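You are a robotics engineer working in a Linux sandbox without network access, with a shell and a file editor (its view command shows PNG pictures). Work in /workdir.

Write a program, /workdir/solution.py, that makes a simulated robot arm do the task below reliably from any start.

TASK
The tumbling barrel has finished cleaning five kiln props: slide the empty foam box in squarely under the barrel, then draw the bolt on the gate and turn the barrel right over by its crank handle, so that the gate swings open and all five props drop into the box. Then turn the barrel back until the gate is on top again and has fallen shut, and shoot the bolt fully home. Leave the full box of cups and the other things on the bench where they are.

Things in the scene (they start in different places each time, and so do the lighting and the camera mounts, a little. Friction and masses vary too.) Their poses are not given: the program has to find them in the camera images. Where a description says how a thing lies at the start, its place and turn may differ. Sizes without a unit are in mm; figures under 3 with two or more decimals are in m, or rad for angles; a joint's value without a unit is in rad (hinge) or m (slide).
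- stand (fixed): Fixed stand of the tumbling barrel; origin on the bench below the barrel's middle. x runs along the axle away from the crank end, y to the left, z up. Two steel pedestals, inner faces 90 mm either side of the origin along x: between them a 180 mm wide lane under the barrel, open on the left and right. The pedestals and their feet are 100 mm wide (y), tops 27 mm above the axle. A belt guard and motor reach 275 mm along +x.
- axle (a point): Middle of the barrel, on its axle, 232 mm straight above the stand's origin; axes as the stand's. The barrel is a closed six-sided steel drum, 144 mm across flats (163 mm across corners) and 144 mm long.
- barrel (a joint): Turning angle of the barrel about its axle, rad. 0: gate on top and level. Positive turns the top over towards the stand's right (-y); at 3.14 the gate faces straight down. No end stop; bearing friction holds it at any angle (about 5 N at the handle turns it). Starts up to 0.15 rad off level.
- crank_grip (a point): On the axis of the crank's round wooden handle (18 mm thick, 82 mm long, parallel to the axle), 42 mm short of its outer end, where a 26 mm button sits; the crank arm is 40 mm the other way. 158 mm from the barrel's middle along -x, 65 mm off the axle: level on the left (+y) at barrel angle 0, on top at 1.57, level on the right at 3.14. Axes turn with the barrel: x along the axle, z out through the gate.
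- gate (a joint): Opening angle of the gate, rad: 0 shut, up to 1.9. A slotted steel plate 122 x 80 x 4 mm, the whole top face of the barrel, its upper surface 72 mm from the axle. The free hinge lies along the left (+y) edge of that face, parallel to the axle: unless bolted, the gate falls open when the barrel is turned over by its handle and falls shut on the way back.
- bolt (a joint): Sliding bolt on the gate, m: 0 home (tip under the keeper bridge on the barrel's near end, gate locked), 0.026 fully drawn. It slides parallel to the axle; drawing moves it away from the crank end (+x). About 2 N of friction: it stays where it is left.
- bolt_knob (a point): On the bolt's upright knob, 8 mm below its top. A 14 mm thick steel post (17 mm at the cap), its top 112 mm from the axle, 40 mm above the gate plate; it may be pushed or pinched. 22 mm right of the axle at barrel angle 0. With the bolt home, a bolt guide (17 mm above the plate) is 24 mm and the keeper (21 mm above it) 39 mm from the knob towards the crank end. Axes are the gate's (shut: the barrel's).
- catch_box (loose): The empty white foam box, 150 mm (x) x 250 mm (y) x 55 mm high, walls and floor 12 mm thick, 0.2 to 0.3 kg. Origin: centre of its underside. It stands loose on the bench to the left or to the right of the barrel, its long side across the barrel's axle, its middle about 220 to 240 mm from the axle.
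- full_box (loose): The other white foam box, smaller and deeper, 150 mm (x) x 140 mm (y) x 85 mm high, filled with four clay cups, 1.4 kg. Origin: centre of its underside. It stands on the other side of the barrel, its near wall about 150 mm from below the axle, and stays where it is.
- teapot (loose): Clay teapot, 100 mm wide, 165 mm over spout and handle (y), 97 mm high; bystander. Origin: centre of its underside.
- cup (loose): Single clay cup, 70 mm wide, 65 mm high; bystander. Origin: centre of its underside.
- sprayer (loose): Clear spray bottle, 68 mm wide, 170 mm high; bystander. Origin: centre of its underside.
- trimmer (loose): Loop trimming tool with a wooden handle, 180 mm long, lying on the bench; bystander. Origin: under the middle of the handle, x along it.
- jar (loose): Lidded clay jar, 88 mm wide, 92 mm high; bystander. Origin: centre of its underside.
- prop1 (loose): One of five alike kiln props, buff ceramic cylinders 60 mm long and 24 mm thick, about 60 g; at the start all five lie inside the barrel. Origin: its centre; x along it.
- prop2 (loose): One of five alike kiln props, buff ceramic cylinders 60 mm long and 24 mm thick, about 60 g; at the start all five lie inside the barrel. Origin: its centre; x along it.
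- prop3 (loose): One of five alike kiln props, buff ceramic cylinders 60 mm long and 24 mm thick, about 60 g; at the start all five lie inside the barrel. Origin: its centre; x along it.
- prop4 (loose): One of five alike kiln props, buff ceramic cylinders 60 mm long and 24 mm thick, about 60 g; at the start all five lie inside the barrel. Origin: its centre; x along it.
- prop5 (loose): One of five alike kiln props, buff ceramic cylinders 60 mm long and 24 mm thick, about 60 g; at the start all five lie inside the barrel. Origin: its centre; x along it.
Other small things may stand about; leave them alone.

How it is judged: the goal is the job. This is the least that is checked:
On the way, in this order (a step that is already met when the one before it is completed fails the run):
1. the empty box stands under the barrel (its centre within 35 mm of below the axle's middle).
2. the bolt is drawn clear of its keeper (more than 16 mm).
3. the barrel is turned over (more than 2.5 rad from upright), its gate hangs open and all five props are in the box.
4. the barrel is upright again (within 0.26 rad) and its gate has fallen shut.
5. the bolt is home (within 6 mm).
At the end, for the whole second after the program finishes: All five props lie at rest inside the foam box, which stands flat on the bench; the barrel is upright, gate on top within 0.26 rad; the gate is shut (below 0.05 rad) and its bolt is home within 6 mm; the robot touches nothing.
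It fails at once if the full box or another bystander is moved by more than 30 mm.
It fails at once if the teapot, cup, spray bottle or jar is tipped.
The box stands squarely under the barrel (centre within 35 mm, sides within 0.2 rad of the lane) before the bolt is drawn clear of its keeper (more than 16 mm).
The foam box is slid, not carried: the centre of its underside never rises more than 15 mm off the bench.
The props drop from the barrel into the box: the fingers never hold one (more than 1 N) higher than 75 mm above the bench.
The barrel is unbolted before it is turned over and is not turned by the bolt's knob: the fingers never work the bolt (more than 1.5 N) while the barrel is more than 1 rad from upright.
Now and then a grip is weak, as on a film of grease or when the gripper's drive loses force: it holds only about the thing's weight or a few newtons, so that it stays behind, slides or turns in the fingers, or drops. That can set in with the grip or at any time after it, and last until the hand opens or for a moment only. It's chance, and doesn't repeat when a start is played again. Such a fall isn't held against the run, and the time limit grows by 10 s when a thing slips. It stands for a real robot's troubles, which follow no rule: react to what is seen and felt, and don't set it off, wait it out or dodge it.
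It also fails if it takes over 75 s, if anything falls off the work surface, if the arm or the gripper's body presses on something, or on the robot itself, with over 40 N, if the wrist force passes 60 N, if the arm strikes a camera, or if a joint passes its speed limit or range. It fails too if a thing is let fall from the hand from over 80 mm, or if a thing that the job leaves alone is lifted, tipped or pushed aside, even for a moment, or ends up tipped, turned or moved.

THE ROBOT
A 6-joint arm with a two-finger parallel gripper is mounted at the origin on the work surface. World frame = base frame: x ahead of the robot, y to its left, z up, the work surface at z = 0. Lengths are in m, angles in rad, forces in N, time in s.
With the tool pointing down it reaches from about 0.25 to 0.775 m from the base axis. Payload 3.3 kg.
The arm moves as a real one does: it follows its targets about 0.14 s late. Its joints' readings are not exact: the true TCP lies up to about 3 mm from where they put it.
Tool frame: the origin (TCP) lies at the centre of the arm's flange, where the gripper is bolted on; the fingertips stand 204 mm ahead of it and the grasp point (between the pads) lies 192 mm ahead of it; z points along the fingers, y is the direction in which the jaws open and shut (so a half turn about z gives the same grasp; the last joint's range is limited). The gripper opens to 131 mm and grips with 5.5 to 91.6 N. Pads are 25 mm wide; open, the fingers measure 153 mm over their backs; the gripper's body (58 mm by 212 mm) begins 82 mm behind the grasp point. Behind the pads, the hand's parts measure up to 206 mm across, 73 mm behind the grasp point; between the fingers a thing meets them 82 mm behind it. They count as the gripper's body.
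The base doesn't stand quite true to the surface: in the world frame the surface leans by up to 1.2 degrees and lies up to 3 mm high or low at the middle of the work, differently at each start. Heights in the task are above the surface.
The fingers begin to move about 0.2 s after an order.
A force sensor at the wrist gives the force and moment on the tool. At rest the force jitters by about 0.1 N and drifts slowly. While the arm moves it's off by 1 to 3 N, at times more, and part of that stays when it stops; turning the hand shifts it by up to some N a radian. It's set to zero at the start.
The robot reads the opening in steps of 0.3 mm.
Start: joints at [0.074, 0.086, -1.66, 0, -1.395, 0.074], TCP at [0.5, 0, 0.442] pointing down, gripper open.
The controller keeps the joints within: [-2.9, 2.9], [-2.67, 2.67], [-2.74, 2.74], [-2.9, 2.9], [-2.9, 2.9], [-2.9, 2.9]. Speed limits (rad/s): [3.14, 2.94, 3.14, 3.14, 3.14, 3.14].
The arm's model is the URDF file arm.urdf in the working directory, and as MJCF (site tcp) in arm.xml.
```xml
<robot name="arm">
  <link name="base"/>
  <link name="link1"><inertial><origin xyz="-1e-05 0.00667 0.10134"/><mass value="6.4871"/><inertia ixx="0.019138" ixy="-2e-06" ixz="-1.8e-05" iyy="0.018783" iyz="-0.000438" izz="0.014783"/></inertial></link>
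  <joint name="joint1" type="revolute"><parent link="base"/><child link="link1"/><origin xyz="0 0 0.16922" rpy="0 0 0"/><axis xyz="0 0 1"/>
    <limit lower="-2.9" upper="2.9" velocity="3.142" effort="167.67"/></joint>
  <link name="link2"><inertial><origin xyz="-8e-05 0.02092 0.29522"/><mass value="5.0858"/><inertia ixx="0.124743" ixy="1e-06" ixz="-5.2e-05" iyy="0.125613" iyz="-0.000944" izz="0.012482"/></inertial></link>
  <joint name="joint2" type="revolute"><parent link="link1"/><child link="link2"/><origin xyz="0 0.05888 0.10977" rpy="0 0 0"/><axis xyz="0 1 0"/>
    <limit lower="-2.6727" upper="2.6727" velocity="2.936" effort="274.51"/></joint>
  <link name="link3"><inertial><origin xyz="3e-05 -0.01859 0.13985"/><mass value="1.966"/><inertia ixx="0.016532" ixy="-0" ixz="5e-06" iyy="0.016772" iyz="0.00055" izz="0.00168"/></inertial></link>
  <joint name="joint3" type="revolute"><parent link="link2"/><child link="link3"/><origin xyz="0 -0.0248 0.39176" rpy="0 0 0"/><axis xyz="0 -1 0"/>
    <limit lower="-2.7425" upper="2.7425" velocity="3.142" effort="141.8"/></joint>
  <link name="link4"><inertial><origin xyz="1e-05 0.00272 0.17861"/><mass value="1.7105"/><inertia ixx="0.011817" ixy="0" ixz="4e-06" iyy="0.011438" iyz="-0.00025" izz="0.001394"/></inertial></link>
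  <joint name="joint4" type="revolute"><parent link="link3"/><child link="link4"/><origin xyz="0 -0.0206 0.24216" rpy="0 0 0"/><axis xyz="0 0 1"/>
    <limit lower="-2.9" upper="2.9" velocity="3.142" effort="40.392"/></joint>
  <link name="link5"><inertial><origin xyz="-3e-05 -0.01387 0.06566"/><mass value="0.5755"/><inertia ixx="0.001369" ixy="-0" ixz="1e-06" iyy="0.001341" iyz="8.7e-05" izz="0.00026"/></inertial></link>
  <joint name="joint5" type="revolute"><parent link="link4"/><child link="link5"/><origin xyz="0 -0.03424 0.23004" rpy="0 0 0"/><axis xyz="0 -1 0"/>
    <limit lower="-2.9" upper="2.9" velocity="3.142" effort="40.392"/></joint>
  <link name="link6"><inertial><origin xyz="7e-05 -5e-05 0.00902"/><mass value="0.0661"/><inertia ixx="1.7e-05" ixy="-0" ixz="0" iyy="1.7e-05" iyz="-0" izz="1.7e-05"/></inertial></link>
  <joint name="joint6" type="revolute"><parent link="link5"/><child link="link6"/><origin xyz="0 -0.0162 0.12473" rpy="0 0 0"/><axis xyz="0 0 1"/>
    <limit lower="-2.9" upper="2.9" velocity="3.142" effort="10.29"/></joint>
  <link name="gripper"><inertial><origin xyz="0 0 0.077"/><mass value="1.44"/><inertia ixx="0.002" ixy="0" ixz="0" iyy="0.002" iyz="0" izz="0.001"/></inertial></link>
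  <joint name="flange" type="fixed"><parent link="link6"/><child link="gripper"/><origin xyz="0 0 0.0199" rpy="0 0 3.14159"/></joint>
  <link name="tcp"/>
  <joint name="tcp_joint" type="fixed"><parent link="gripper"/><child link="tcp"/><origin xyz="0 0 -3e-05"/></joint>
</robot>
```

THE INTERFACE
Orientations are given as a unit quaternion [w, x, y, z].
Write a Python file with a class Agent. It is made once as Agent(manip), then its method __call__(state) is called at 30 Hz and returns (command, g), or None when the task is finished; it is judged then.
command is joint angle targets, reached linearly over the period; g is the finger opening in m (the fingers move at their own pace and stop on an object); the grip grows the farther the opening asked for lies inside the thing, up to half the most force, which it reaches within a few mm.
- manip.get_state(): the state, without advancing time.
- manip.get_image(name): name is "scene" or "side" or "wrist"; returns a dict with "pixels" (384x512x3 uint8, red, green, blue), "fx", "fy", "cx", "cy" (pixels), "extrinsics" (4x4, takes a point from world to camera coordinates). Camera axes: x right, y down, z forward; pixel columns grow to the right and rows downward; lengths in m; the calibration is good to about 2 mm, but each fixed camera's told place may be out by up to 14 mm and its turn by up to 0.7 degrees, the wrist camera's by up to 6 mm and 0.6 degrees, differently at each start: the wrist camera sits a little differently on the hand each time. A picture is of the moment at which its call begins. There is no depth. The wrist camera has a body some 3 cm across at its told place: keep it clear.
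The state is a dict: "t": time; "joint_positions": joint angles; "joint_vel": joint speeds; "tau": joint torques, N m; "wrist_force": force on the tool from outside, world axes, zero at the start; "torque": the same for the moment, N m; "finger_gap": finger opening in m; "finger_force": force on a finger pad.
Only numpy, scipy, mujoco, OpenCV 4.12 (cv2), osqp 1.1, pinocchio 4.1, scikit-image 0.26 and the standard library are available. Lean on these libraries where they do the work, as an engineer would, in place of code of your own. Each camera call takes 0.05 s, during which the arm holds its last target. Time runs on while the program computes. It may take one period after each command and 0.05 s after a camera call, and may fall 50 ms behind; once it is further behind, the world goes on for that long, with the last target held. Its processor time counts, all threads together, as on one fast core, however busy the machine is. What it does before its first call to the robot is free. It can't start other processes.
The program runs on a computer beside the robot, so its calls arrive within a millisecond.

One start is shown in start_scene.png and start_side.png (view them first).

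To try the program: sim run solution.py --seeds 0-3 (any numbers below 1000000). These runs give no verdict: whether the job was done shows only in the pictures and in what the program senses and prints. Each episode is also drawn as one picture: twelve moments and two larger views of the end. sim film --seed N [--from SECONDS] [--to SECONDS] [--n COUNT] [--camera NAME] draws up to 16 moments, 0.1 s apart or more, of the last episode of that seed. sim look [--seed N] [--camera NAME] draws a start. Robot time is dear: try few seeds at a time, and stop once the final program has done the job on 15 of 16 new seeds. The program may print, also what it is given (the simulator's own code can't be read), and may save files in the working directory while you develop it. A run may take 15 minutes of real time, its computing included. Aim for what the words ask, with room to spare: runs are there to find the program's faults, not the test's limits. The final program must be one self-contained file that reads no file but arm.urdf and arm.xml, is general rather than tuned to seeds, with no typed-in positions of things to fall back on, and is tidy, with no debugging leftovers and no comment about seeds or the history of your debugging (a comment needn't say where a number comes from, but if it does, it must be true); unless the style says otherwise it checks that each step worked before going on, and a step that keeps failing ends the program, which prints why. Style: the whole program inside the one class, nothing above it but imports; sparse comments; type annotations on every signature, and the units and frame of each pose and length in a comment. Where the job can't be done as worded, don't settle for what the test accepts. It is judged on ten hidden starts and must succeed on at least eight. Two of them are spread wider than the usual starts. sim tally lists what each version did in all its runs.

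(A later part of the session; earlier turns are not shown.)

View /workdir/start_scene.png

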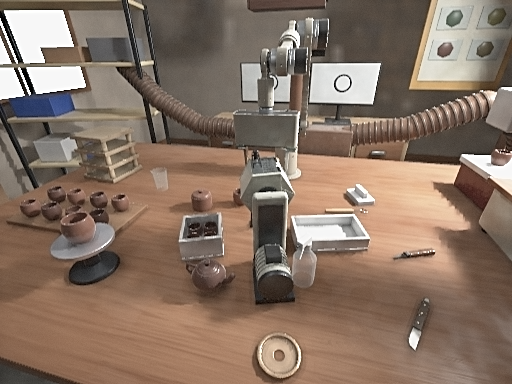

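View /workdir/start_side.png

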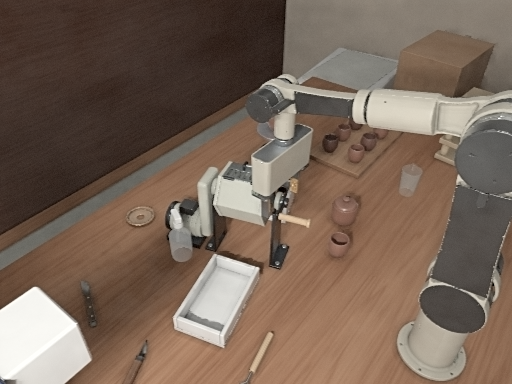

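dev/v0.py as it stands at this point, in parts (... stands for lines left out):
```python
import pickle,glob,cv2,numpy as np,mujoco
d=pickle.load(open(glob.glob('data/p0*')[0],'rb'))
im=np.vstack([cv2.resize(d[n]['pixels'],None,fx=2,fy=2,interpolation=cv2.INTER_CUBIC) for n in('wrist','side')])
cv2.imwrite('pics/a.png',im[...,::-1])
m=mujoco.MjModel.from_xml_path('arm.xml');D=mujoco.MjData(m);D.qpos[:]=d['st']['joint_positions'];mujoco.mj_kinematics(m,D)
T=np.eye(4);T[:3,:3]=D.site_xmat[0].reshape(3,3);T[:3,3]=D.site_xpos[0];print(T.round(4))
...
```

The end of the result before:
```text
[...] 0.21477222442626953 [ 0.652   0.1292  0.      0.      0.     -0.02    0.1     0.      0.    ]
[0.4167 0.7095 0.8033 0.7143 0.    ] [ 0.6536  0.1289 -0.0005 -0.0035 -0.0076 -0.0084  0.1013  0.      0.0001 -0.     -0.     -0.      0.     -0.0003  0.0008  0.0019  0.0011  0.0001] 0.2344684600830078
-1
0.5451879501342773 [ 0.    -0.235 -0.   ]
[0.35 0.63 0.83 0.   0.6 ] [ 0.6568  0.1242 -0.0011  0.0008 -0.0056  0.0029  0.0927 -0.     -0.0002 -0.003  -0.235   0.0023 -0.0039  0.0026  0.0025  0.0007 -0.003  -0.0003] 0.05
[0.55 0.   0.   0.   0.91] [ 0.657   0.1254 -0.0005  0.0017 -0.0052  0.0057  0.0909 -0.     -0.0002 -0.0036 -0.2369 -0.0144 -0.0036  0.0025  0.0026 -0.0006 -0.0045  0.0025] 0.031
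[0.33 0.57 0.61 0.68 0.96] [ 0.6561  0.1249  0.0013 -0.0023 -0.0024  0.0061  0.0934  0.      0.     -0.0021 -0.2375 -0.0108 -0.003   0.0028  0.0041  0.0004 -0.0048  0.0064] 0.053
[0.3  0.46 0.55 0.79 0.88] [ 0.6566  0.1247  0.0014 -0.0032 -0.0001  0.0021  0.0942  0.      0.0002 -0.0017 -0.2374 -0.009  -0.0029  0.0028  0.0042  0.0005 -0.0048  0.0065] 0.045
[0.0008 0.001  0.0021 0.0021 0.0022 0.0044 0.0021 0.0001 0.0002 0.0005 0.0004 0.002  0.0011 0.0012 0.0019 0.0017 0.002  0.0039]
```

View /workdir/pics/s0.png

View /workdir/pics/s1.png

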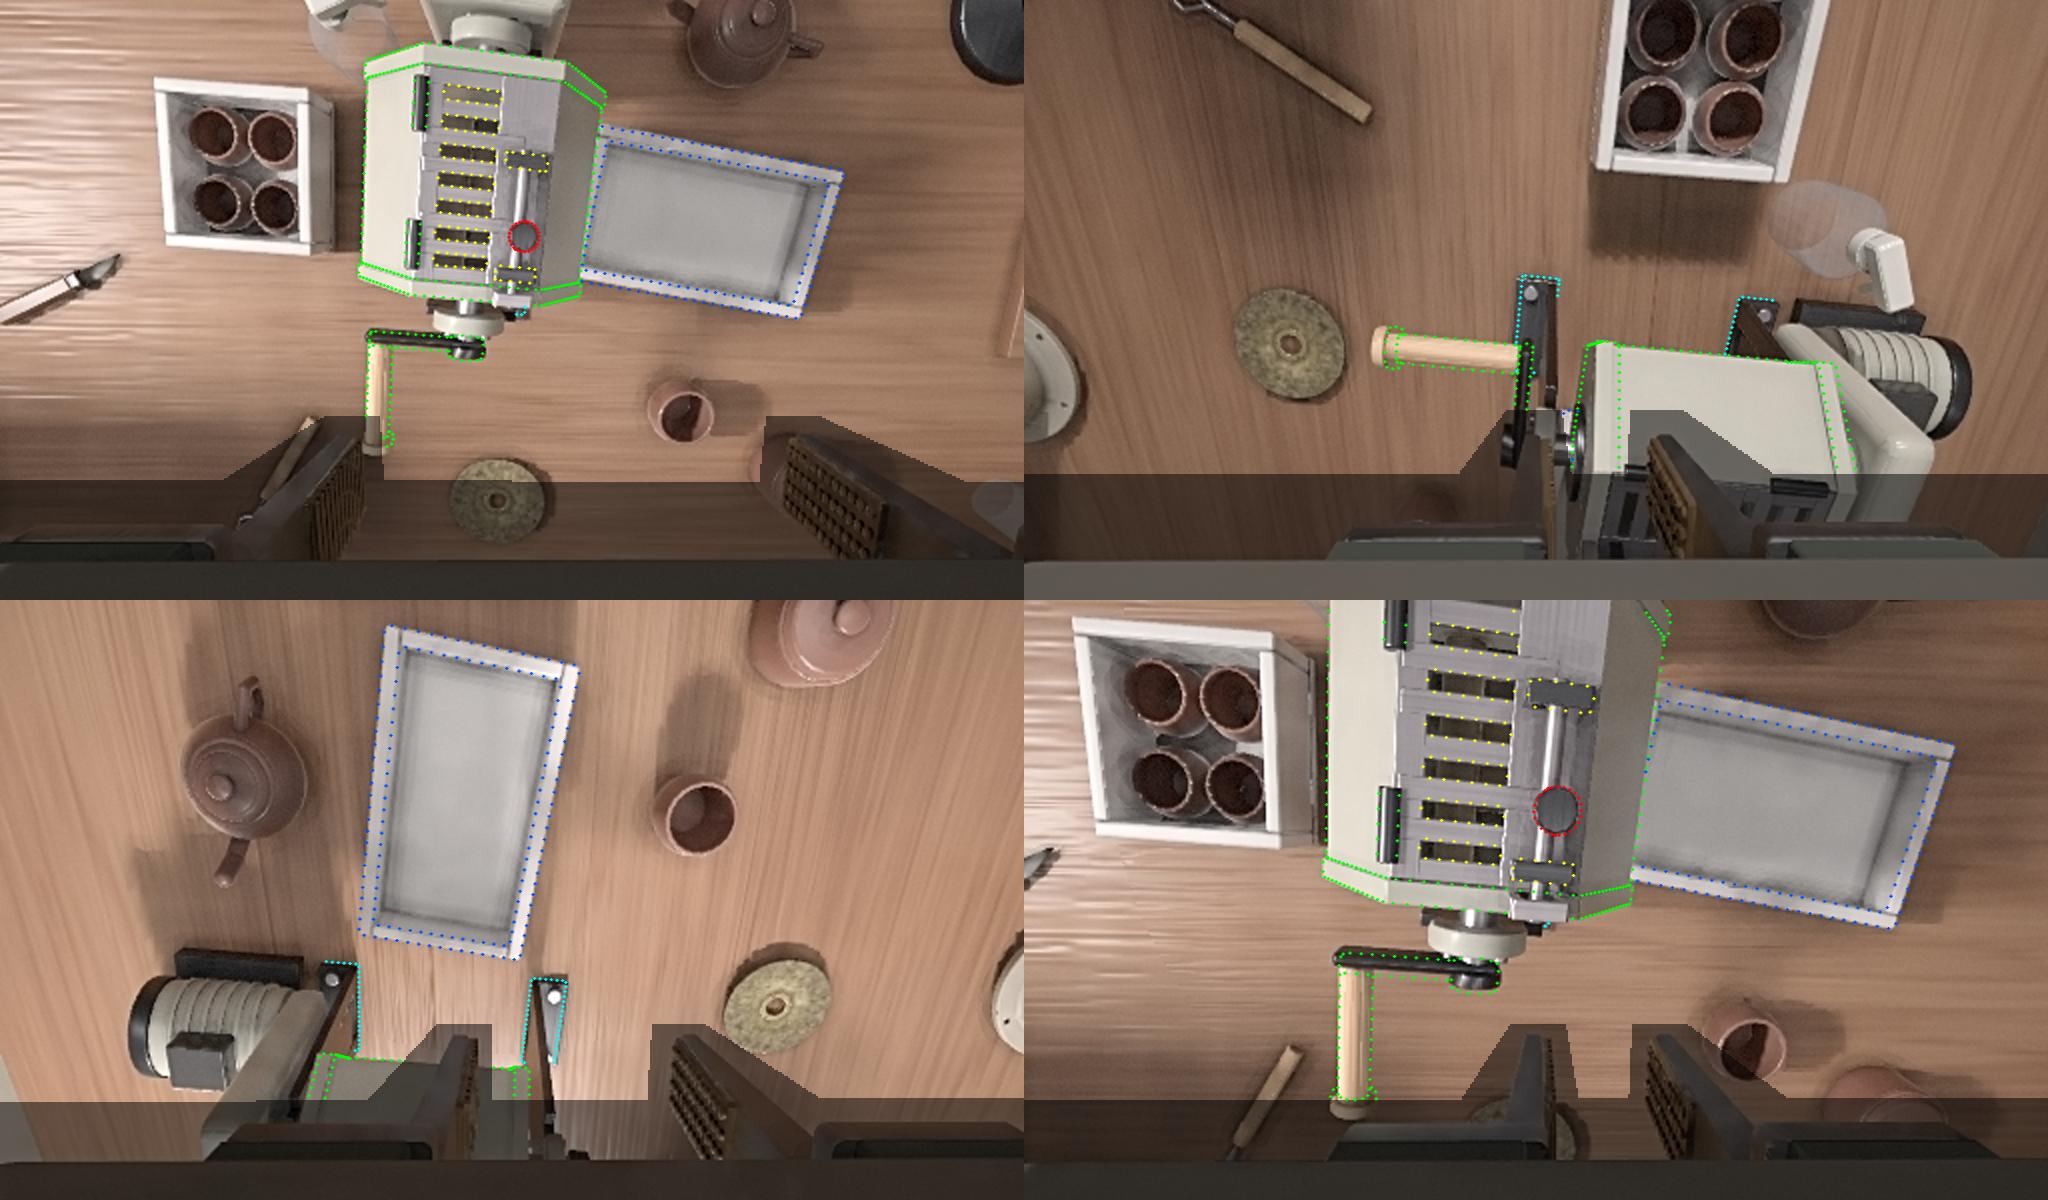

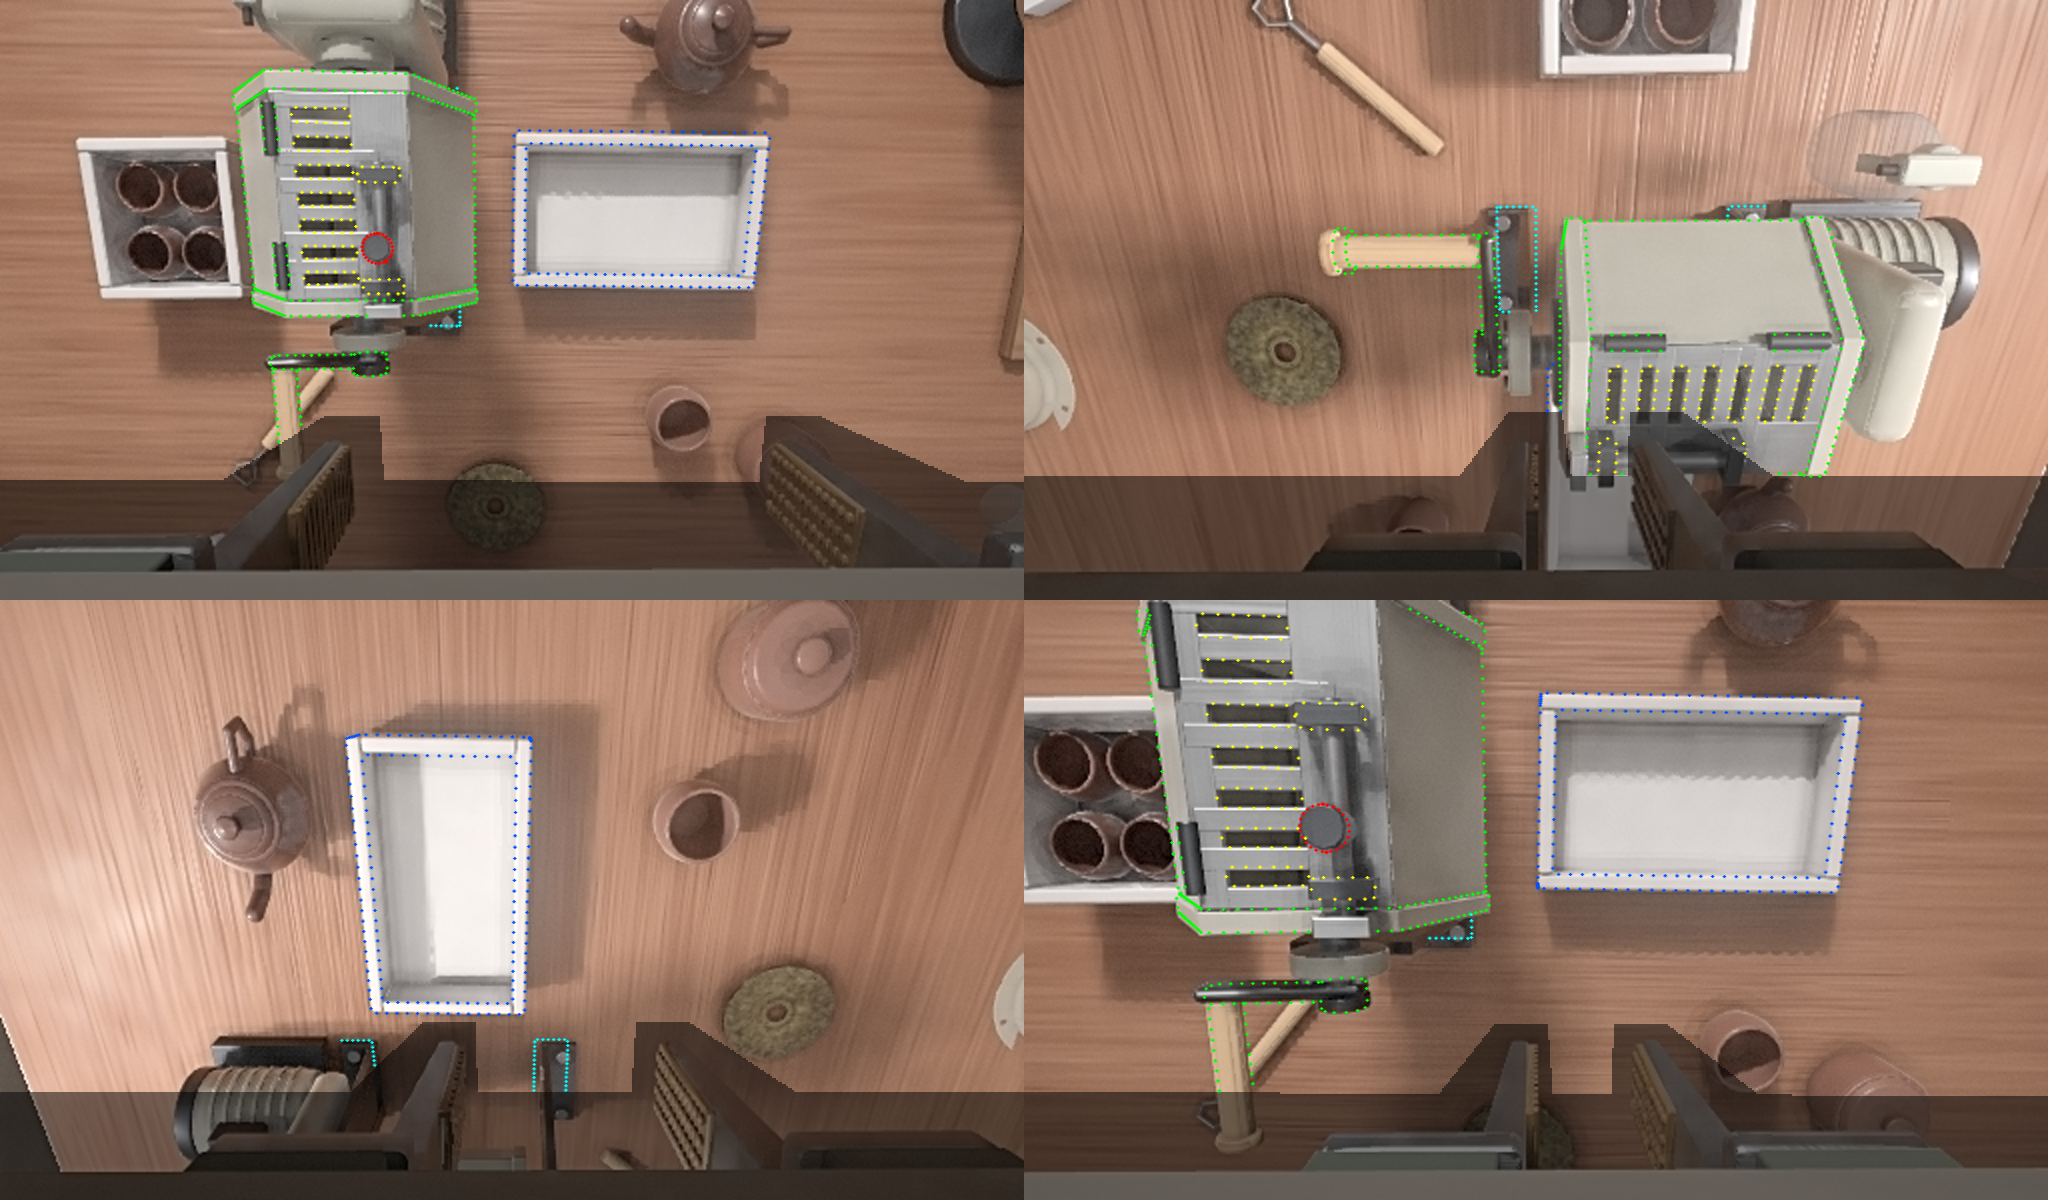

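```bash
cd /workdir; python - <<'E'
s=open('solution.py').read()
s=s.replace("rod((-196, -122), 65, 0, 9)","rod((-200, -122), 65, 0, 9)").replace("rod((-202, -196), 65, 0, 13)","rod((-207, -200), 65, 0, 13)")
s=s.replace("(-126, -90), (-50","(-129, -90), (-50").replace("(90, 126), (-50","(90, 129), (-50")
s=s.replace("for x in (-0.032, 0.032) for y in (-0.11, 0.11) for z in (-0.1, -0.075)","for x in (-0.03, 0.03) for y in (-0.11, 0.11) for z in (-0.1, -0.08)")
s=s.replace("for x in (-0.016, 0.016)","for x in (-0.015, 0.015)").replace("((-0.004, 0.015), (0.013, 0.015), (-0.004, -0.08), (0.03, -0.08))","((-0.003, 0.013), (0.010, 0.013), (-0.003, -0.08), (0.028, -0.08))")
a=s.index("        pattern = np.zeros((81, 81), np.float32)");b=s.index("        pattern = self.slot_pattern(cell)")
s=s[:a]+s[b:]
s=s.replace('''        table = np.array(rows)
''','''        table = np.array(rows)
        for number, part, faces in self.blockers:
            touching = (table[:, :3] @ faces[:, :3].T + faces[:, 3]).max(axis=1) < 0.002
            alike = (table[:, 12:15] == [*solids[number][1], part]).all(axis=1)
            table = table[~(touching & alike & (table[:, 15] != number))]  # seams show no outline
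''').replace('''        rows, self.blockers = [], []
        for number, (part, look, corners) in enumerate(self.solids()):''','''        solids, rows, self.blockers = self.solids(), [], []
        for number, (part, look, corners) in enumerate(solids):''')
s=s[:s.index("    def job(self)")]+'''    def inverse(self, goal: np.ndarray, q: np.ndarray) -> np.ndarray | None:
        """Joint angles near q for a world pose of the grasp point, or None if out of reach."""
        jacobian = np.zeros((6, 6))
        for _ in range(40):
            now = self.forward(q)
            turn = Rotation.from_matrix(goal[:3, :3] @ now[:3, :3].T).as_rotvec()
            error = np.r_[goal[:3, 3] - now[:3, 3], turn]
            if np.linalg.norm(error) < 2e-5:
                return q if (np.abs(q) < self.JOINT_LIMIT).all() and q[2] < -0.3 else None
            mujoco.mj_comPos(self.arm, self.arm_data)
            mujoco.mj_jac(self.arm, self.arm_data, jacobian[:3], jacobian[3:], now[:3, 3], self.arm.site_bodyid[0])
            step = np.linalg.solve(jacobian.T @ jacobian + 1e-5 * np.eye(6), jacobian.T @ error)
            q = q + step / max(1.0, np.abs(step).max() / 0.3)
        return None

    def here(self) -> np.ndarray:
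        """The hand pose last commanded."""
        return np.linalg.inv(self.frame(self.STAND)) @ self.forward(self.q)

    def reachable(self, hand: np.ndarray) -> bool:
        return self.inverse(self.frame(self.STAND) @ hand, self.q) is not None

    def within_reach(self, hand: np.ndarray) -> np.ndarray:
        """The hand pose, drawn towards the crank end as far as the arm's reach demands."""
        options = (self.pose((-back, 0, 0)) @ hand for back in np.arange(0, 0.15, 0.02))
        return next(filter(self.reachable, options), hand)

    def force(self) -> np.ndarray:
        """Wrist force (N) in stand axes."""
        return self.frame(self.STAND)[:3, :3].T @ self.state["wrist_force"]

    def wait(self, seconds: float) -> Steps:
        for _ in range(round(seconds / self.DT)):
            yield

    def follow(self, path: Callable[[float], np.ndarray], seconds: float, limit: float = 18.0,
               give: Callable[[float], np.ndarray] | None = None, held: float | None = None,
               steady: bool = False) -> Steps:
        """Moves along hand poses path(0..1); returns False if it had to stop short.

        It stops when the force has changed by limit (N) or when the jaws no longer hold a
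        thing held (m) thick. give(share) lists stand-frame directions in which the hand yields.
        """
        stand, joints = self.frame(self.STAND), [self.q]
        for share in np.linspace(0, 1, 9)[1:]:
            joints.append(self.inverse(stand @ path(share), joints[-1]))
            if joints[-1] is None:
                raise self.Failure("a pose is out of the arm's reach")
        seconds = max(seconds, 1.875 * 8 * np.abs(np.diff(joints, axis=0)).max() / self.JOINT_SPEED)
        ticks = int(np.ceil(seconds / self.DT))
        rest = self.force() if give is None else self.free_force
        for tick in range(1, ticks + 4):
            time = min(tick / ticks, 1.0)
            share = time if steady else time ** 3 * (10 - 15 * time + 6 * time ** 2)
            load = self.force() - rest
            if np.linalg.norm(load) > limit or (held and abs(self.state["finger_gap"] - held) > 0.005):
                self.q = np.array(self.state["joint_positions"])
                return False
            hand = path(share)
            if give is not None:
                axes = give(share)
                along = axes @ load
                self.shift += self.COMPLIANCE * self.DT * (along - np.clip(along, -2.5, 2.5)) @ axes
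                hand = self.pose(self.shift) @ hand
            q = self.inverse(stand @ hand, self.q)
            if q is None:
                raise self.Failure("a pose is out of the arm's reach")
            self.q = q
            yield
        return True

    def approach(self, goal: np.ndarray, speed: float, limit: float = 10.0) -> Steps:
        """Straight move at a mean speed (m/s); returns False on meeting something."""
        start = self.here()
        seconds = 0.25 + np.linalg.norm(goal[:3, 3] - start[:3, 3]) / speed
        return (yield from self.follow(lambda share: self.blend(start, goal, share), seconds, limit))

    def move(self, goal: np.ndarray, speed: float = 0.35) -> Steps:
        """Straight move through free space."""
        if not (yield from self.approach(goal, speed, 22.0)):
            raise self.Failure("the hand ran into something")

    def set_jaws(self, opening: float) -> Steps:
        """Orders an opening (m) and waits until the fingers stand still."""
        self.opening = opening
        yield from self.wait(0.3)
        for _ in range(45):
            before = self.state["finger_gap"]
            yield from self.wait(0.07)
            if abs(self.state["finger_gap"] - before) < 0.0005:
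                return

    def grip(self, thickness: float, squeeze: float) -> Steps:
        """Closes squeeze (m) inside a thing's thickness (m); returns whether the jaws hold it."""
        self.free_force, self.shift = self.force(), np.zeros(3)
        yield from self.set_jaws(thickness - squeeze)
        return abs(self.state["finger_gap"] - thickness) < 0.004 and self.state["finger_force"] > 1.0

    def look(self) -> Steps:
        yield from self.wait(0.1)
        return self.make_view(self.manip.get_image("wrist"), self.state)

    # -------------------------------------------------------------------- task

    def job(self) -> Steps:
        side = yield from self.survey()
        yield from self.place_box(side)
        yield from self.set_bolt(self.BOLT_TRAVEL, side)
        yield from self.empty_barrel()
        yield from self.set_bolt(0.0, 1)
        print(f"Done at {self.state['t']:.1f} s.")

    def survey(self) -> Steps:
        """Finds the stand and the empty box; returns the box's side (+1 left, -1 right)."""
        machine = (self.STAND, self.DRUM, self.PLATE, self.SLIDE)
        start = self.forward(self.q)  # until the stand is found, its frame is the world's
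        yield from self.move(self.hand((*start[:2, 3], self.CLEAR_Z)))
        for across in (0.0, 0.12, -0.12):
            yield from self.move(self.pose((start[0, 3] + 0.06, across, 0.51), (0, -0.15, 0)) @ self.hand((0, 0, 0)))
            view = yield from self.look()
            guess = self.find_stand(view)
            self.x[[self.X, self.Y, self.YAW]] = guess[[self.X, self.Y, self.YAW]]
            match = self.refine(view, guess, machine)
            if match[self.PLATE] > 0.5 and match[self.DRUM] > 0.4:
                break
            self.x, self.cov = np.zeros(len(self.PRIOR)), np.diag(self.PRIOR ** 2)
        else:
            raise self.Failure("the barrel cannot be found")
        side = self.find_side(view)
        # A second picture with the hand turned reveals the camera's mount error.
        yield from self.move(self.within_reach(self.hand((-0.12, side * 0.07, 0.46), side * np.pi / 2)))
        view = yield from self.look()
        self.refine(view, self.register(view, machine, 0.018), machine)
        if not self.locate_box(view, side * np.array([0.2, 0.235, 0.27])):
            raise self.Failure("the empty box cannot be found")
        return side

    def locate_box(self, view: dict[str, Any], places: np.ndarray) -> bool:
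        """Measures the box afresh, searching about places along the lane (m, stand y)."""
        self.loosen({self.BOX_X: 0.02, self.BOX_Y: 0.02, self.BOX_YAW: 0.1})
        self.x = self.find_box(view, self.x, places)
        return self.refine(view, self.x, (self.STAND, self.BOX))[self.BOX] > 0.5

    def place_box(self, side: int) -> Steps:
        """Slides the box in by its long wall until it is seen to stand under the barrel."""
        for _ in range(5):
            yield from self.slide_box(side)
            expected = self.x[self.BOX_Y]
            yield from self.move(self.within_reach(
                self.hand((-0.05, expected + side * 0.11, 0.13), side * np.pi / 2, side * 0.55)))
            view = yield from self.look()
            if not self.locate_box(view, np.array([expected])):
                yield from self.move(self.within_reach(self.hand((-0.08, side * 0.19, 0.3), side * np.pi / 2, side * 0.2)))
                if not self.locate_box((yield from self.look()), side * np.arange(0, 0.28, 0.035)):
                    raise self.Failure("the box cannot be found again")
            if (np.abs(self.x[[self.BOX_X, self.BOX_Y, self.BOX_YAW]]) < (0.008, 0.014, 0.08)).all():
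                yield from self.move(self.within_reach(self.hand((-0.1, side * 0.16, self.CLEAR_Z), side * np.pi / 2)))
                return
        raise self.Failure("the box will not go squarely under the barrel")

    def slide_box(self, side: int) -> Steps:
        """One go: grips the wall, squares the box to the lane, slides it in and lets go."""
        # The hand leans outwards to clear the barrel; out of reach so, it brings the box part way.
        above = self.pose((0, 0, 0.09))
        hold, stop = self.hand((self.WALL_X, side * 0.085, 0.04), side * np.pi / 2, side * 0.3), 0.0
        if not self.reachable(above @ self.pose((0, side * 0.01, 0)) @ self.in_stand(self.BOX) @ hold):
            hold, stop = self.hand((self.WALL_X, 0, 0.04), side * np.pi / 2), side * 0.145
        self.opening = 0.045
        if self.here()[2, 3] > 0.25:
            place = (self.in_stand(self.BOX) @ hold)[:3, 3]
            yield from self.move(self.within_reach(self.hand(
                (place[0], side * max(abs(place[1]), 0.19), self.CLEAR_Z), side * np.pi / 2)))
        yield from self.move(above @ self.in_stand(self.BOX) @ hold)
        view = yield from self.look()
        self.refine(view, self.register(view, (self.STAND, self.BOX), 0.006), (self.STAND, self.BOX))
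        box = self.in_stand(self.BOX)
        if (yield from self.approach(box @ hold, 0.12)) and (yield from self.grip(0.012, 0.002)):
            # It must be square before its leading end comes between the pedestals.
            distance = abs(box[1, 3])
            square = self.pose((0, side * max(distance - 0.03, min(distance, 0.195)), 0))
            if (yield from self.carry_box(square, hold)):
                view = yield from self.look()
                found = self.locate_box(view, square[1:2, 3])
                if found and abs(self.x[self.BOX_X]) < 0.007 and abs(self.x[self.BOX_YAW]) < 0.04:
                    hold = np.linalg.inv(self.in_stand(self.BOX)) @ self.pose(-self.shift) @ self.here()
                    yield from self.carry_box(self.pose((0, stop, 0)), hold)
        yield from self.set_jaws(0.035)
        yield from self.move(self.backed(self.here(), 0.05))

    def carry_box(self, goal: np.ndarray, hold: np.ndarray) -> Steps:
        """Slides the gripped box to goal (stand frame); hold is the hand's pose in the box frame."""
        start = self.in_stand(self.BOX)
        seconds = 0.5 + np.linalg.norm(goal[:3, 3] - start[:3, 3]) / 0.1 + 2 * abs(self.x[self.BOX_YAW])
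        arrived = yield from self.follow(lambda share: self.blend(start, goal, share) @ hold, seconds, 14.0,
                                         lambda share: np.eye(3)[2:], 0.012)
        box = self.here() @ np.linalg.inv(hold)
        self.x[[self.BOX_X, self.BOX_Y, self.BOX_YAW]] = box[0, 3], box[1, 3], np.arctan2(box[1, 0], box[0, 0])
        return arrived

    def knob_hand(self, bolt: float, side: int) -> np.ndarray:
        """Hand pose with the jaws either side of the knob along the axle, for a bolt travel (m)."""
        return self.in_stand(self.DRUM) @ self.hand(np.add(self.KNOB, (bolt, 0, -0.002)), side * np.pi / 2)

    def inspect_gate(self, side: int) -> Steps:
        """Measures the barrel's angle, the gate and the bolt from just above the knob."""
        yield from self.move(self.within_reach(
            self.pose((0, -side * 0.025, 0.04)) @ self.knob_hand(self.x[self.BOLT], side)))
        view = yield from self.look()
        self.loosen({self.BARREL: 0.02, self.BOLT: 0.005})
        x = self.register(view, (self.DRUM, self.PLATE), 0.006)
        x[self.BOLT] = self.x[self.BOLT] = self.search(view, x, (self.SLIDE,), {
            self.BOLT: np.arange(-0.002, 0.0285, 0.0005) - x[self.BOLT]})[1][self.BOLT]
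        match = self.refine(view, x, (self.DRUM, self.PLATE, self.SLIDE))
        return match[self.PLATE] > 0.45 and match[self.SLIDE] > 0.3

    def set_bolt(self, goal: float, side: int) -> Steps:
        """Pushes the bolt against its stop at goal (m) and checks that it is there."""
        way = 1 if goal > 0 else -1
        self.opening = 0.036
        for attempt in range(4):
            if not (yield from self.inspect_gate(side)) and not (yield from self.inspect_gate(side)):
                raise self.Failure("the gate is not seen lying shut with its bolt on top")
            if attempt and abs(self.x[self.BOLT] - goal) < 0.003:
                return
            if attempt < 3 and (yield from self.approach(self.knob_hand(self.x[self.BOLT], side), 0.08)):
                self.opening = 0.023
                yield from self.wait(0.2)
                near, past = (self.knob_hand(goal + way * beyond, side) for beyond in (-0.002, 0.009))
                if (yield from self.approach(near, 0.03, 8.0)):
                    yield from self.follow(lambda share: self.blend(near, past, share), 1.4, 5.0, steady=True)
                self.opening = 0.036
                yield from self.move(self.pose((-way * 0.003, 0, 0)) @ self.here())
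                self.x[self.BOLT] = goal
        raise self.Failure("the bolt will not " + ("draw" if goal else "go home"))

    def crank_hand(self, angle: float) -> np.ndarray:
        """Hand pose on the handle. It leans with the crank, so the pads push the handle round."""
        handle = (self.CRANK_X, self.CRANK_R * np.cos(angle), self.AXLE_Z + self.CRANK_R * np.sin(angle))
        return self.backed(self.hand(handle, 0.0, (np.pi / 2 - angle) * 0.45), -0.005)

    def measure_barrel(self, spread: float) -> Steps:
        """Measures the barrel's angle, searching spread (rad) either side of the estimate."""
        view = yield from self.look()
        self.loosen({self.BARREL: 0.05})
        self.x[self.GATE] = np.clip(self.x[self.BARREL] - np.pi / 2, 0, 1.9)
        near = np.linspace(-0.003, 0.003, 3)
        x = self.sweep(view, self.x, (self.DRUM,), self.BARREL,
                       self.x[self.BARREL] + np.arange(-spread, spread + 0.01, 0.1),
                       {self.BARREL: np.linspace(-0.04, 0.04, 5), self.X: near, self.Y: near})
        self.x[self.BARREL] = x[self.BARREL]
        return self.refine(view, x, (self.STAND, self.DRUM))[self.DRUM] > 0.35

    def leave_crank(self) -> Steps:
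        yield from self.set_jaws(0.05)
        yield from self.move(self.backed(self.here(), 0.055))
        self.on_crank = False

    def turn_barrel(self, goal: float, check: bool) -> Steps:
        """Cranks the barrel to goal (rad), taking hold of the handle again whenever it is lost."""
        def yielding(angle: float) -> np.ndarray:
            return np.array([[1, 0, 0], [0, np.cos(angle), np.sin(angle)]])

        for _ in range(4):
            if not self.on_crank:
                self.opening = 0.05
                yield from self.move(self.backed(self.crank_hand(self.x[self.BARREL]), 0.055))
                if not (yield from self.measure_barrel(0.6)):
                    continue
                self.on_crank = ((yield from self.approach(self.crank_hand(self.x[self.BARREL]), 0.1))
                                 and (yield from self.grip(0.018, 0.0015)))
            start = self.x[self.BARREL]
            if self.on_crank:
                turned = yield from self.follow(
                    lambda share: self.crank_hand(start + share * (goal - start)), 0.4 + abs(goal - start) / 0.95,
                    25.0, lambda share: yielding(start + share * (goal - start)), 0.018)
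                self.x[self.BARREL] = np.pi / 2 - np.arcsin(-self.here()[1, 2]) / 0.45
                if turned and (not check or ((yield from self.measure_barrel(0.3))
                                             and abs(self.x[self.BARREL] - goal) < 0.12)):
                    return
            yield from self.leave_crank()
        raise self.Failure("the barrel will not turn by its handle")

    def empty_barrel(self) -> Steps:
        """Turns the barrel over, rocks it and turns it back."""
        yield from self.move(self.hand((self.CRANK_X, 0.06, self.CLEAR_Z), 0.0, 0.2))
        for angle, check in ((np.pi, True), (np.pi + 0.3, False), (np.pi - 0.35, False), (np.pi + 0.15, False), (0.0, True)):
            yield from self.turn_barrel(angle, check)
        yield from self.leave_crank()
        yield from self.count_props()
        yield from self.move(self.hand((-0.1, 0.14, self.CLEAR_Z), 0.6))

    def count_props(self) -> Steps:
        yield from self.move(self.hand((-0.07, 0.175, 0.22), 0.0, 0.6))
        view = yield from self.look()
        self.locate_box(view, np.zeros(1))
'''
s=s.replace('''    JOINT_SPEED = 1.9  # rad/s
''','''    JOINT_SPEED = 1.9  # rad/s
    BOLT_TRAVEL = 0.026  # m
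    CLEAR_Z = 0.385  # m, stand frame: grasp point height at which the fingers pass over everything
    COMPLIANCE = 0.0004  # m/s of yielding per N
''').replace('''        self.opening = 0.131
''','''        self.opening = 0.131
        self.free_force = np.zeros(3)  # N, stand axes: the reading just before the last grip
        self.shift = np.zeros(3)  # m, stand frame: how far the hand has yielded since then
        self.on_crank = False
''')
open('solution.py','w').write(s)
E
cat > dev/wrap.txt <<'E'

import pickle, zlib
np.set_printoptions(precision=4,suppress=True,linewidth=220)
Base=Agent
class Agent(Base):
    def __init__(s,m):
        super().__init__(m); s.views=[]; s.ticks=[]; s.events=[]; s.tag=None
    def make_view(s,image,state):
        v=super().make_view(image,state)
        if s.tag is None: s.tag='%08x'%zlib.crc32(np.round([image['fx'],image['cx'],image['cy']],4).tobytes())
        s.views.append(dict(image=image,state=dict(state),x0=s.x.copy(),cov0=s.cov.copy(),fits=[])); return v
    def refine(s,v,x,w):
        r=super().refine(v,x,w); s.views[-1]['fits'].append((s.x.copy(),w,r))
        s.events.append(f"{s.state['t']:5.1f} view{len(s.views)-1} match {r.round(2)} x {s.x[:12]} cam {s.x[12:]*1000}"); return r
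    def follow(s,*a,**k):
        t=s.state['t']; i=len(s.ticks); r=yield from super().follow(*a,**k)
        F=np.array([x[1]['wrist_force'] for x in s.ticks[max(i-1,0):]] or [np.zeros(3)])
        s.events.append(f"{t:5.1f} move {s.state['t']-t:.1f}s ok={r} to {s.here()[:3,3]} dF {np.linalg.norm(F-F[0],axis=1).max():.1f} shift {s.shift*1000} gap {s.state['finger_gap']:.4f} ff {s.state['finger_force']:.1f}")
        if not r: print(s.events[-1])
        return r
    def __call__(s,st):
        try: r=super().__call__(st)
        except Exception:
            import traceback; print(traceback.format_exc()); r=None
        s.ticks.append((s.q.copy(),dict(st),s.opening))
        if r is None or st['t']>74.5:
            print('tag',s.tag,s.x[:12]); pickle.dump(dict(views=s.views,ticks=s.ticks,events=s.events),open(f'data/r_{s.tag}.pkl','wb')); open(f'data/r_{s.tag}.txt','w').write('\n'.join(s.events)+'\n')
            return None
        return r
E
cat > dev/run.sh <<'E'
cd /workdir; cat solution.py dev/wrap.txt $2 > dev/logged.py; sim run dev/logged.py --seeds $1
E
cat > dev/show.py <<'E'
from vis import *
import pickle
from solution import Agent
a=Agent(None);D=pickle.load(open(f'data/r_{sys.argv[1]}.pkl','rb'));ims=[]
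idx=[int(i) for i in sys.argv[2:]] or range(len(D['views']))
k=1 if len(idx)>4 else 2
for i in idx:
    V=D['views'][i];a.x=V['x0'];v=a.make_view(V['image'],V['state'])
    x,w=(V['fits'][-1][:2]) if V['fits'] else (V['x0'],(0,1,2,3,4))
    im=draw(a,v,x,k,w);cv2.putText(im,f"{i} t={V['state']['t']:.1f}",(5,15),0,.5,(255,255,255));ims.append(im)
c=4 if k==1 else 2
while len(ims)%c: ims.append(ims[0]*0)
cv2.imwrite('pics/a.png',np.vstack([np.hstack(ims[i:i+c]) for i in range(0,len(ims),c)])[...,::-1])
E
python dev/t1.py | grep -v track | cut -c1-170; bash dev/run.sh 0; cat data/r_*.txt
```

```text
0.3610377311706543 [ 0.6629  0.0411  0.      0.      0.     -0.12    0.1     0.      0.    ]
[0.2    0.6916 0.9508 0.9643 0.    ] [ 0.6662  0.0428  0.0005 -0.0008 -0.0195 -0.0985  0.1022  0.     -0.     -0.     -0.     -0.     -0.0001  0.0001 -0.0008  0.0051  0.0
-1
0.8528687953948975 [-0.008 -0.219 -0.08 ]
[0.95 0.66 0.   0.   0.4 ] [ 0.668   0.0431  0.0007  0.0021 -0.0144 -0.1016  0.0956  0.     -0.0001 -0.0072 -0.2234 -0.0797  0.0015  0.0044  0.0005  0.0086 -0.0031 -0.003
[0.96 0.55 0.   0.   0.88] [ 0.6702  0.0444  0.0004  0.0076 -0.0173 -0.0973  0.086   0.     -0.0001 -0.0062 -0.2227 -0.0821  0.0026  0.0032 -0.0013  0.0042 -0.0079 -0.001
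[0.1  0.61 0.91 0.89 0.95] [ 0.6695  0.0438 -0.0007  0.0064 -0.0172 -0.0953  0.0853  0.     -0.     -0.0064 -0.2227 -0.0825  0.003   0.0037 -0.0021  0.0039 -0.0088  0.001
[0.53 0.35 0.75 0.93 0.95] [ 0.6693  0.0432 -0.0015  0.0053 -0.0162 -0.0946  0.0849  0.      0.     -0.0063 -0.2225 -0.0825  0.0031  0.0036 -0.0023  0.0038 -0.009   0.001
[0.0005 0.001  0.0021 0.002  0.0017 0.004  0.0027 0.0001 0.0002 0.0003 0.0005 0.0019 0.001  0.0011 0.0019 0.0015 0.0018 0.0036]
0.2767043113708496 [ 0.652   0.1292  0.      0.      0.     -0.02    0.1     0.      0.    ]
[0.3571 0.8708 0.8115 0.7143 0.    ] [ 0.6536  0.1288 -0.0004 -0.0036 -0.0074 -0.0084  0.1014  0.      0.0001  0.      0.      0.      0.     -0.0002  0.0006  0.0019  0.0
-1
0.7715191841125488 [ 0.    -0.235 -0.   ]
[0.54 0.69 0.8  0.   0.7 ] [ 0.6542  0.1232 -0.0002 -0.002   0.0018  0.0019  0.093  -0.     -0.0003 -0.0004 -0.235  -0.0034 -0.0033  0.0033  0.0023  0.0041 -0.0045 -0.001
[0.67 0.   0.   0.   0.91] [ 0.6525  0.1259  0.0024  0.0008  0.0058  0.0057  0.0911 -0.     -0.0004  0.001  -0.2373 -0.0133 -0.0032  0.0028  0.0044  0.0024 -0.0036  0.001
[0.71 0.75 0.68 0.64 1.  ] [ 0.6518  0.1252  0.0023 -0.      0.0105  0.0067  0.0936  0.     -0.0002  0.0011 -0.2375 -0.0116 -0.0032  0.0026  0.004   0.0011 -0.0036  0.006
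[0.27 0.58 0.65 0.5  0.85] [ 0.6509  0.1249  0.0019 -0.0001  0.013   0.0072  0.0951  0.     -0.0003  0.0016 -0.2374 -0.0126 -0.0033  0.0025  0.0038  0.0006 -0.0034  0.006
[0.0007 0.001  0.0021 0.002  0.002  0.0043 0.0021 0.0001 0.0002 0.0004 0.0004 0.0019 0.0011 0.0011 0.0019 0.0017 0.002  0.0039]
seed 0: ran (29.47 s, 0.31 s of it while the program computed)
  peaks (forces smoothed over 0.04 s; joint_speed as a share of its limit): {'wrist_N': 18.45, 'joint_speed': 0.57}
  printed:
      7.5 move 0.2s ok=False to [-0.0671 -0.3113  0.0402] dF 7.9 shift [0.     0.     0.1337] gap 0.0119 ff 45.7
     12.2 move 0.2s ok=False to [-0.0672 -0.3093  0.0401] dF 8.1 shift [0.     0.     0.1123] gap 0.0119 ff 45.8
     16.8 move 0.2s ok=False to [-0.0677 -0.3088  0.0402] dF 9.0 shift [0.    0.    0.139] gap 0.0119 ff 45.8
     21.4 move 0.2s ok=False to [-0.0682 -0.3077  0.0401] dF 9.6 shift [0.     0.     0.1989] gap 0.0119 ff 45.8
     26.1 move 0.2s ok=False to [-0.0686 -0.3064  0.0402] dF 9.0 shift [0.     0.     0.2027] gap 0.0119 ff 45.8
    Stopped at 28.1 s: the box will not go squarely under the barrel
    tag b58e9ad0 [ 0.6022  0.0497  0.0049  0.0164 -0.0018  0.2446 -0.0601  0.      0.0001  0.002  -0.2217 -0.0254]
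seed 0 drawn, picture: /workdir/pics/film_6_0.png
1 run
  0.0 move 0.8s ok=True to [0.4998 0.     0.385 ] dF 3.1 shift [0. 0. 0.] gap 0.1310 ff 0.0
  0.8 move 0.8s ok=True to [ 0.5598 -0.      0.51  ] dF 4.9 shift [0. 0. 0.] gap 0.1310 ff 0.0
  1.6 view0 match [0.   0.79 0.98 0.93 0.  ] x [ 0.5966  0.0508  0.0026  0.0006 -0.0047  0.24   -0.0462  0.      0.0001 -0.     -0.     -0.    ] cam [ 0.0485  0.4023 -4.3289  1.0885 -0.3279 -0.3204]
  1.6 move 1.5s ok=True to [-0.12 -0.07  0.46] dF 3.7 shift [0. 0. 0.] gap 0.1310 ff 0.0
  3.3 view1 match [0.9  0.5  0.71 0.1  0.  ] x [ 0.6029  0.0514  0.0028  0.0015 -0.0103  0.2393 -0.0493  0.      0.0002  0.      0.      0.    ] cam [ 1.3888  3.0364 -3.9233 -3.9571 -2.419  -1.5531]
  3.3 view1 match [0.93 0.   0.   0.   0.94] x [ 0.6029  0.0517  0.0022  0.0033 -0.0104  0.2399 -0.0506  0.      0.0002  0.0044 -0.2288 -0.0368] cam [ 1.3003  3.0971 -3.796  -3.7093 -2.397  -1.4739]
  3.3 move 1.3s ok=True to [-0.0677 -0.3112  0.385 ] dF 3.2 shift [0. 0. 0.] gap 0.0451 ff 0.0
  4.6 move 1.1s ok=True to [-0.0677 -0.3112  0.13  ] dF 4.7 shift [0. 0. 0.] gap 0.0451 ff 0.0
  5.8 view2 match [0.   0.   0.   0.   0.83] x [ 0.6021  0.053  -0.0005  0.012  -0.0058  0.2414 -0.0587  0.      0.0002  0.0049 -0.2288 -0.0368] cam [ 1.8858  4.3486 -4.5633 -0.4908 -4.0875 -0.2381]
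  5.8 move 1.2s ok=True to [-0.0672 -0.3112  0.04  ] dF 2.6 shift [0. 0. 0.] gap 0.0451 ff 0.0
  7.5 move 0.2s ok=False to [-0.0671 -0.3113  0.0402] dF 7.9 shift [0.     0.     0.1337] gap 0.0119 ff 45.7
  8.3 move 0.5s ok=True to [-0.0676 -0.3261  0.088 ] dF 4.0 shift [0.     0.     0.1337] gap 0.0350 ff 0.0
  8.8 move 0.7s ok=True to [-0.05   -0.3389  0.13  ] dF 4.1 shift [0.     0.     0.1337] gap 0.0350 ff 0.0
  9.6 view3 match [0.   0.   0.   0.   0.79] x [ 0.602   0.0531 -0.0007  0.0128 -0.0054  0.2417 -0.0592 -0.      0.0002  0.0046 -0.2264 -0.0381] cam [ 1.9986  4.3293 -4.695  -0.5143 -4.316   0.0511]
  9.6 move 0.8s ok=True to [-0.0676 -0.3087  0.13  ] dF 3.1 shift [0.     0.     0.1337] gap 0.0451 ff 0.0
 10.5 view4 match [0.   0.   0.   0.   0.87] x [ 0.6022  0.0515  0.0014  0.0133 -0.0055  0.2421 -0.0589  0.      0.0002  0.0045 -0.2272 -0.0367] cam [ 1.795   3.1983 -2.4493 -1.9743 -4.4246  0.0386]
 10.5 move 1.2s ok=True to [-0.0675 -0.3096  0.04  ] dF 2.4 shift [0.     0.     0.1337] gap 0.0451 ff 0.0
 12.2 move 0.2s ok=False to [-0.0672 -0.3093  0.0401] dF 8.1 shift [0.     0.     0.1123] gap 0.0119 ff 45.8
 12.9 move 0.5s ok=True to [-0.0677 -0.3241  0.0879] dF 2.4 shift [0.     0.     0.1123] gap 0.0350 ff 0.0
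 13.4 move 0.7s ok=True to [-0.05   -0.3368  0.13  ] dF 3.8 shift [0.     0.     0.1123] gap 0.0350 ff 0.0
 14.2 view5 match [0.   0.   0.   0.   0.81] x [ 0.6021  0.0515  0.0015  0.0134 -0.0048  0.2424 -0.0592  0.      0.0001  0.0042 -0.2257 -0.0359] cam [ 1.8984  3.1985 -2.4362 -2.0132 -4.6439  0.3224]
 14.2 move 0.8s ok=True to [-0.0678 -0.3081  0.13  ] dF 2.1 shift [0.     0.     0.1123] gap 0.0451 ff 0.0
 15.1 view6 match [0.   0.   0.   0.   0.88] x [ 0.6022  0.0507  0.0028  0.014  -0.0047  0.243  -0.0593  0.      0.0001  0.0041 -0.2263 -0.0347] cam [ 1.8783  2.5939 -1.3533 -2.783  -4.8714  0.4606]
 15.1 move 1.1s ok=True to [-0.0678 -0.3089  0.04  ] dF 2.5 shift [0.     0.     0.1123] gap 0.0451 ff 0.0
 16.8 move 0.2s ok=False to [-0.0677 -0.3088  0.0402] dF 9.0 shift [0.    0.    0.139] gap 0.0119 ff 45.8
 17.5 move 0.5s ok=True to [-0.0682 -0.3236  0.0879] dF 3.4 shift [0.    0.    0.139] gap 0.0350 ff 0.0
 18.0 move 0.7s ok=True to [-0.05   -0.3362  0.13  ] dF 3.4 shift [0.    0.    0.139] gap 0.0350 ff 0.0
 18.9 view7 match [0.  0.  0.  0.  0.8] x [ 0.6021  0.0507  0.0029  0.0142 -0.0041  0.2432 -0.0595  0.      0.0001  0.0034 -0.2244 -0.033 ] cam [ 1.9471  2.5924 -1.3461 -2.8114 -5.0178  0.6461]
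 18.9 move 0.8s ok=True to [-0.0683 -0.3071  0.13  ] dF 2.5 shift [0.    0.    0.139] gap 0.0451 ff 0.0
 19.8 view8 match [0.   0.   0.   0.   0.84] x [ 0.6022  0.0501  0.0039  0.0152 -0.0038  0.2437 -0.0596  0.      0.0001  0.0034 -0.2251 -0.0319] cam [ 1.9616  2.1597 -0.6014 -3.366  -5.2328  0.8096]
 19.8 move 1.2s ok=True to [-0.0683 -0.3078  0.04  ] dF 2.6 shift [0.    0.    0.139] gap 0.0451 ff 0.0
 21.4 move 0.2s ok=False to [-0.0682 -0.3077  0.0401] dF 9.6 shift [0.     0.     0.1989] gap 0.0119 ff 45.8
 22.2 move 0.5s ok=True to [-0.0687 -0.3224  0.0879] dF 3.2 shift [0.     0.     0.1989] gap 0.0350 ff 0.0
 22.7 move 0.7s ok=True to [-0.05   -0.3349  0.13  ] dF 4.8 shift [0.     0.     0.1989] gap 0.0350 ff 0.0
 23.5 view9 match [0.   0.   0.   0.   0.81] x [ 0.6022  0.0501  0.004   0.0155 -0.003   0.2439 -0.0598  0.      0.0001  0.0027 -0.2229 -0.0293] cam [ 2.0402  2.15   -0.6285 -3.399  -5.3937  1.0075]
 23.5 move 0.8s ok=True to [-0.0687 -0.3059  0.13  ] dF 2.5 shift [0.     0.     0.1989] gap 0.0451 ff 0.0
 24.4 view10 match [0.   0.   0.   0.   0.83] x [ 0.6023  0.0497  0.0048  0.0164 -0.0027  0.2444 -0.06    0.      0.0001  0.0027 -0.2235 -0.0283] cam [ 2.0826  1.8231 -0.1077 -3.8114 -5.609   1.1818]
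 24.4 move 1.1s ok=True to [-0.0687 -0.3065  0.04  ] dF 2.4 shift [0.     0.     0.1989] gap 0.0451 ff 0.0
 26.1 move 0.2s ok=False to [-0.0686 -0.3064  0.0402] dF 9.0 shift [0.     0.     0.2027] gap 0.0119 ff 45.8
 26.8 move 0.5s ok=True to [-0.0691 -0.3212  0.0879] dF 2.9 shift [0.     0.     0.2027] gap 0.0350 ff 0.0
 27.3 move 0.7s ok=True to [-0.05   -0.3334  0.13  ] dF 3.1 shift [0.     0.     0.2027] gap 0.0350 ff 0.0
 28.1 view11 match [0.  0.  0.  0.  0.8] x [ 0.6022  0.0497  0.0049  0.0164 -0.0018  0.2446 -0.0601  0.      0.0001  0.002  -0.2217 -0.0254] cam [ 2.1526  1.8248 -0.1164 -3.8284 -5.7531  1.3622]
```

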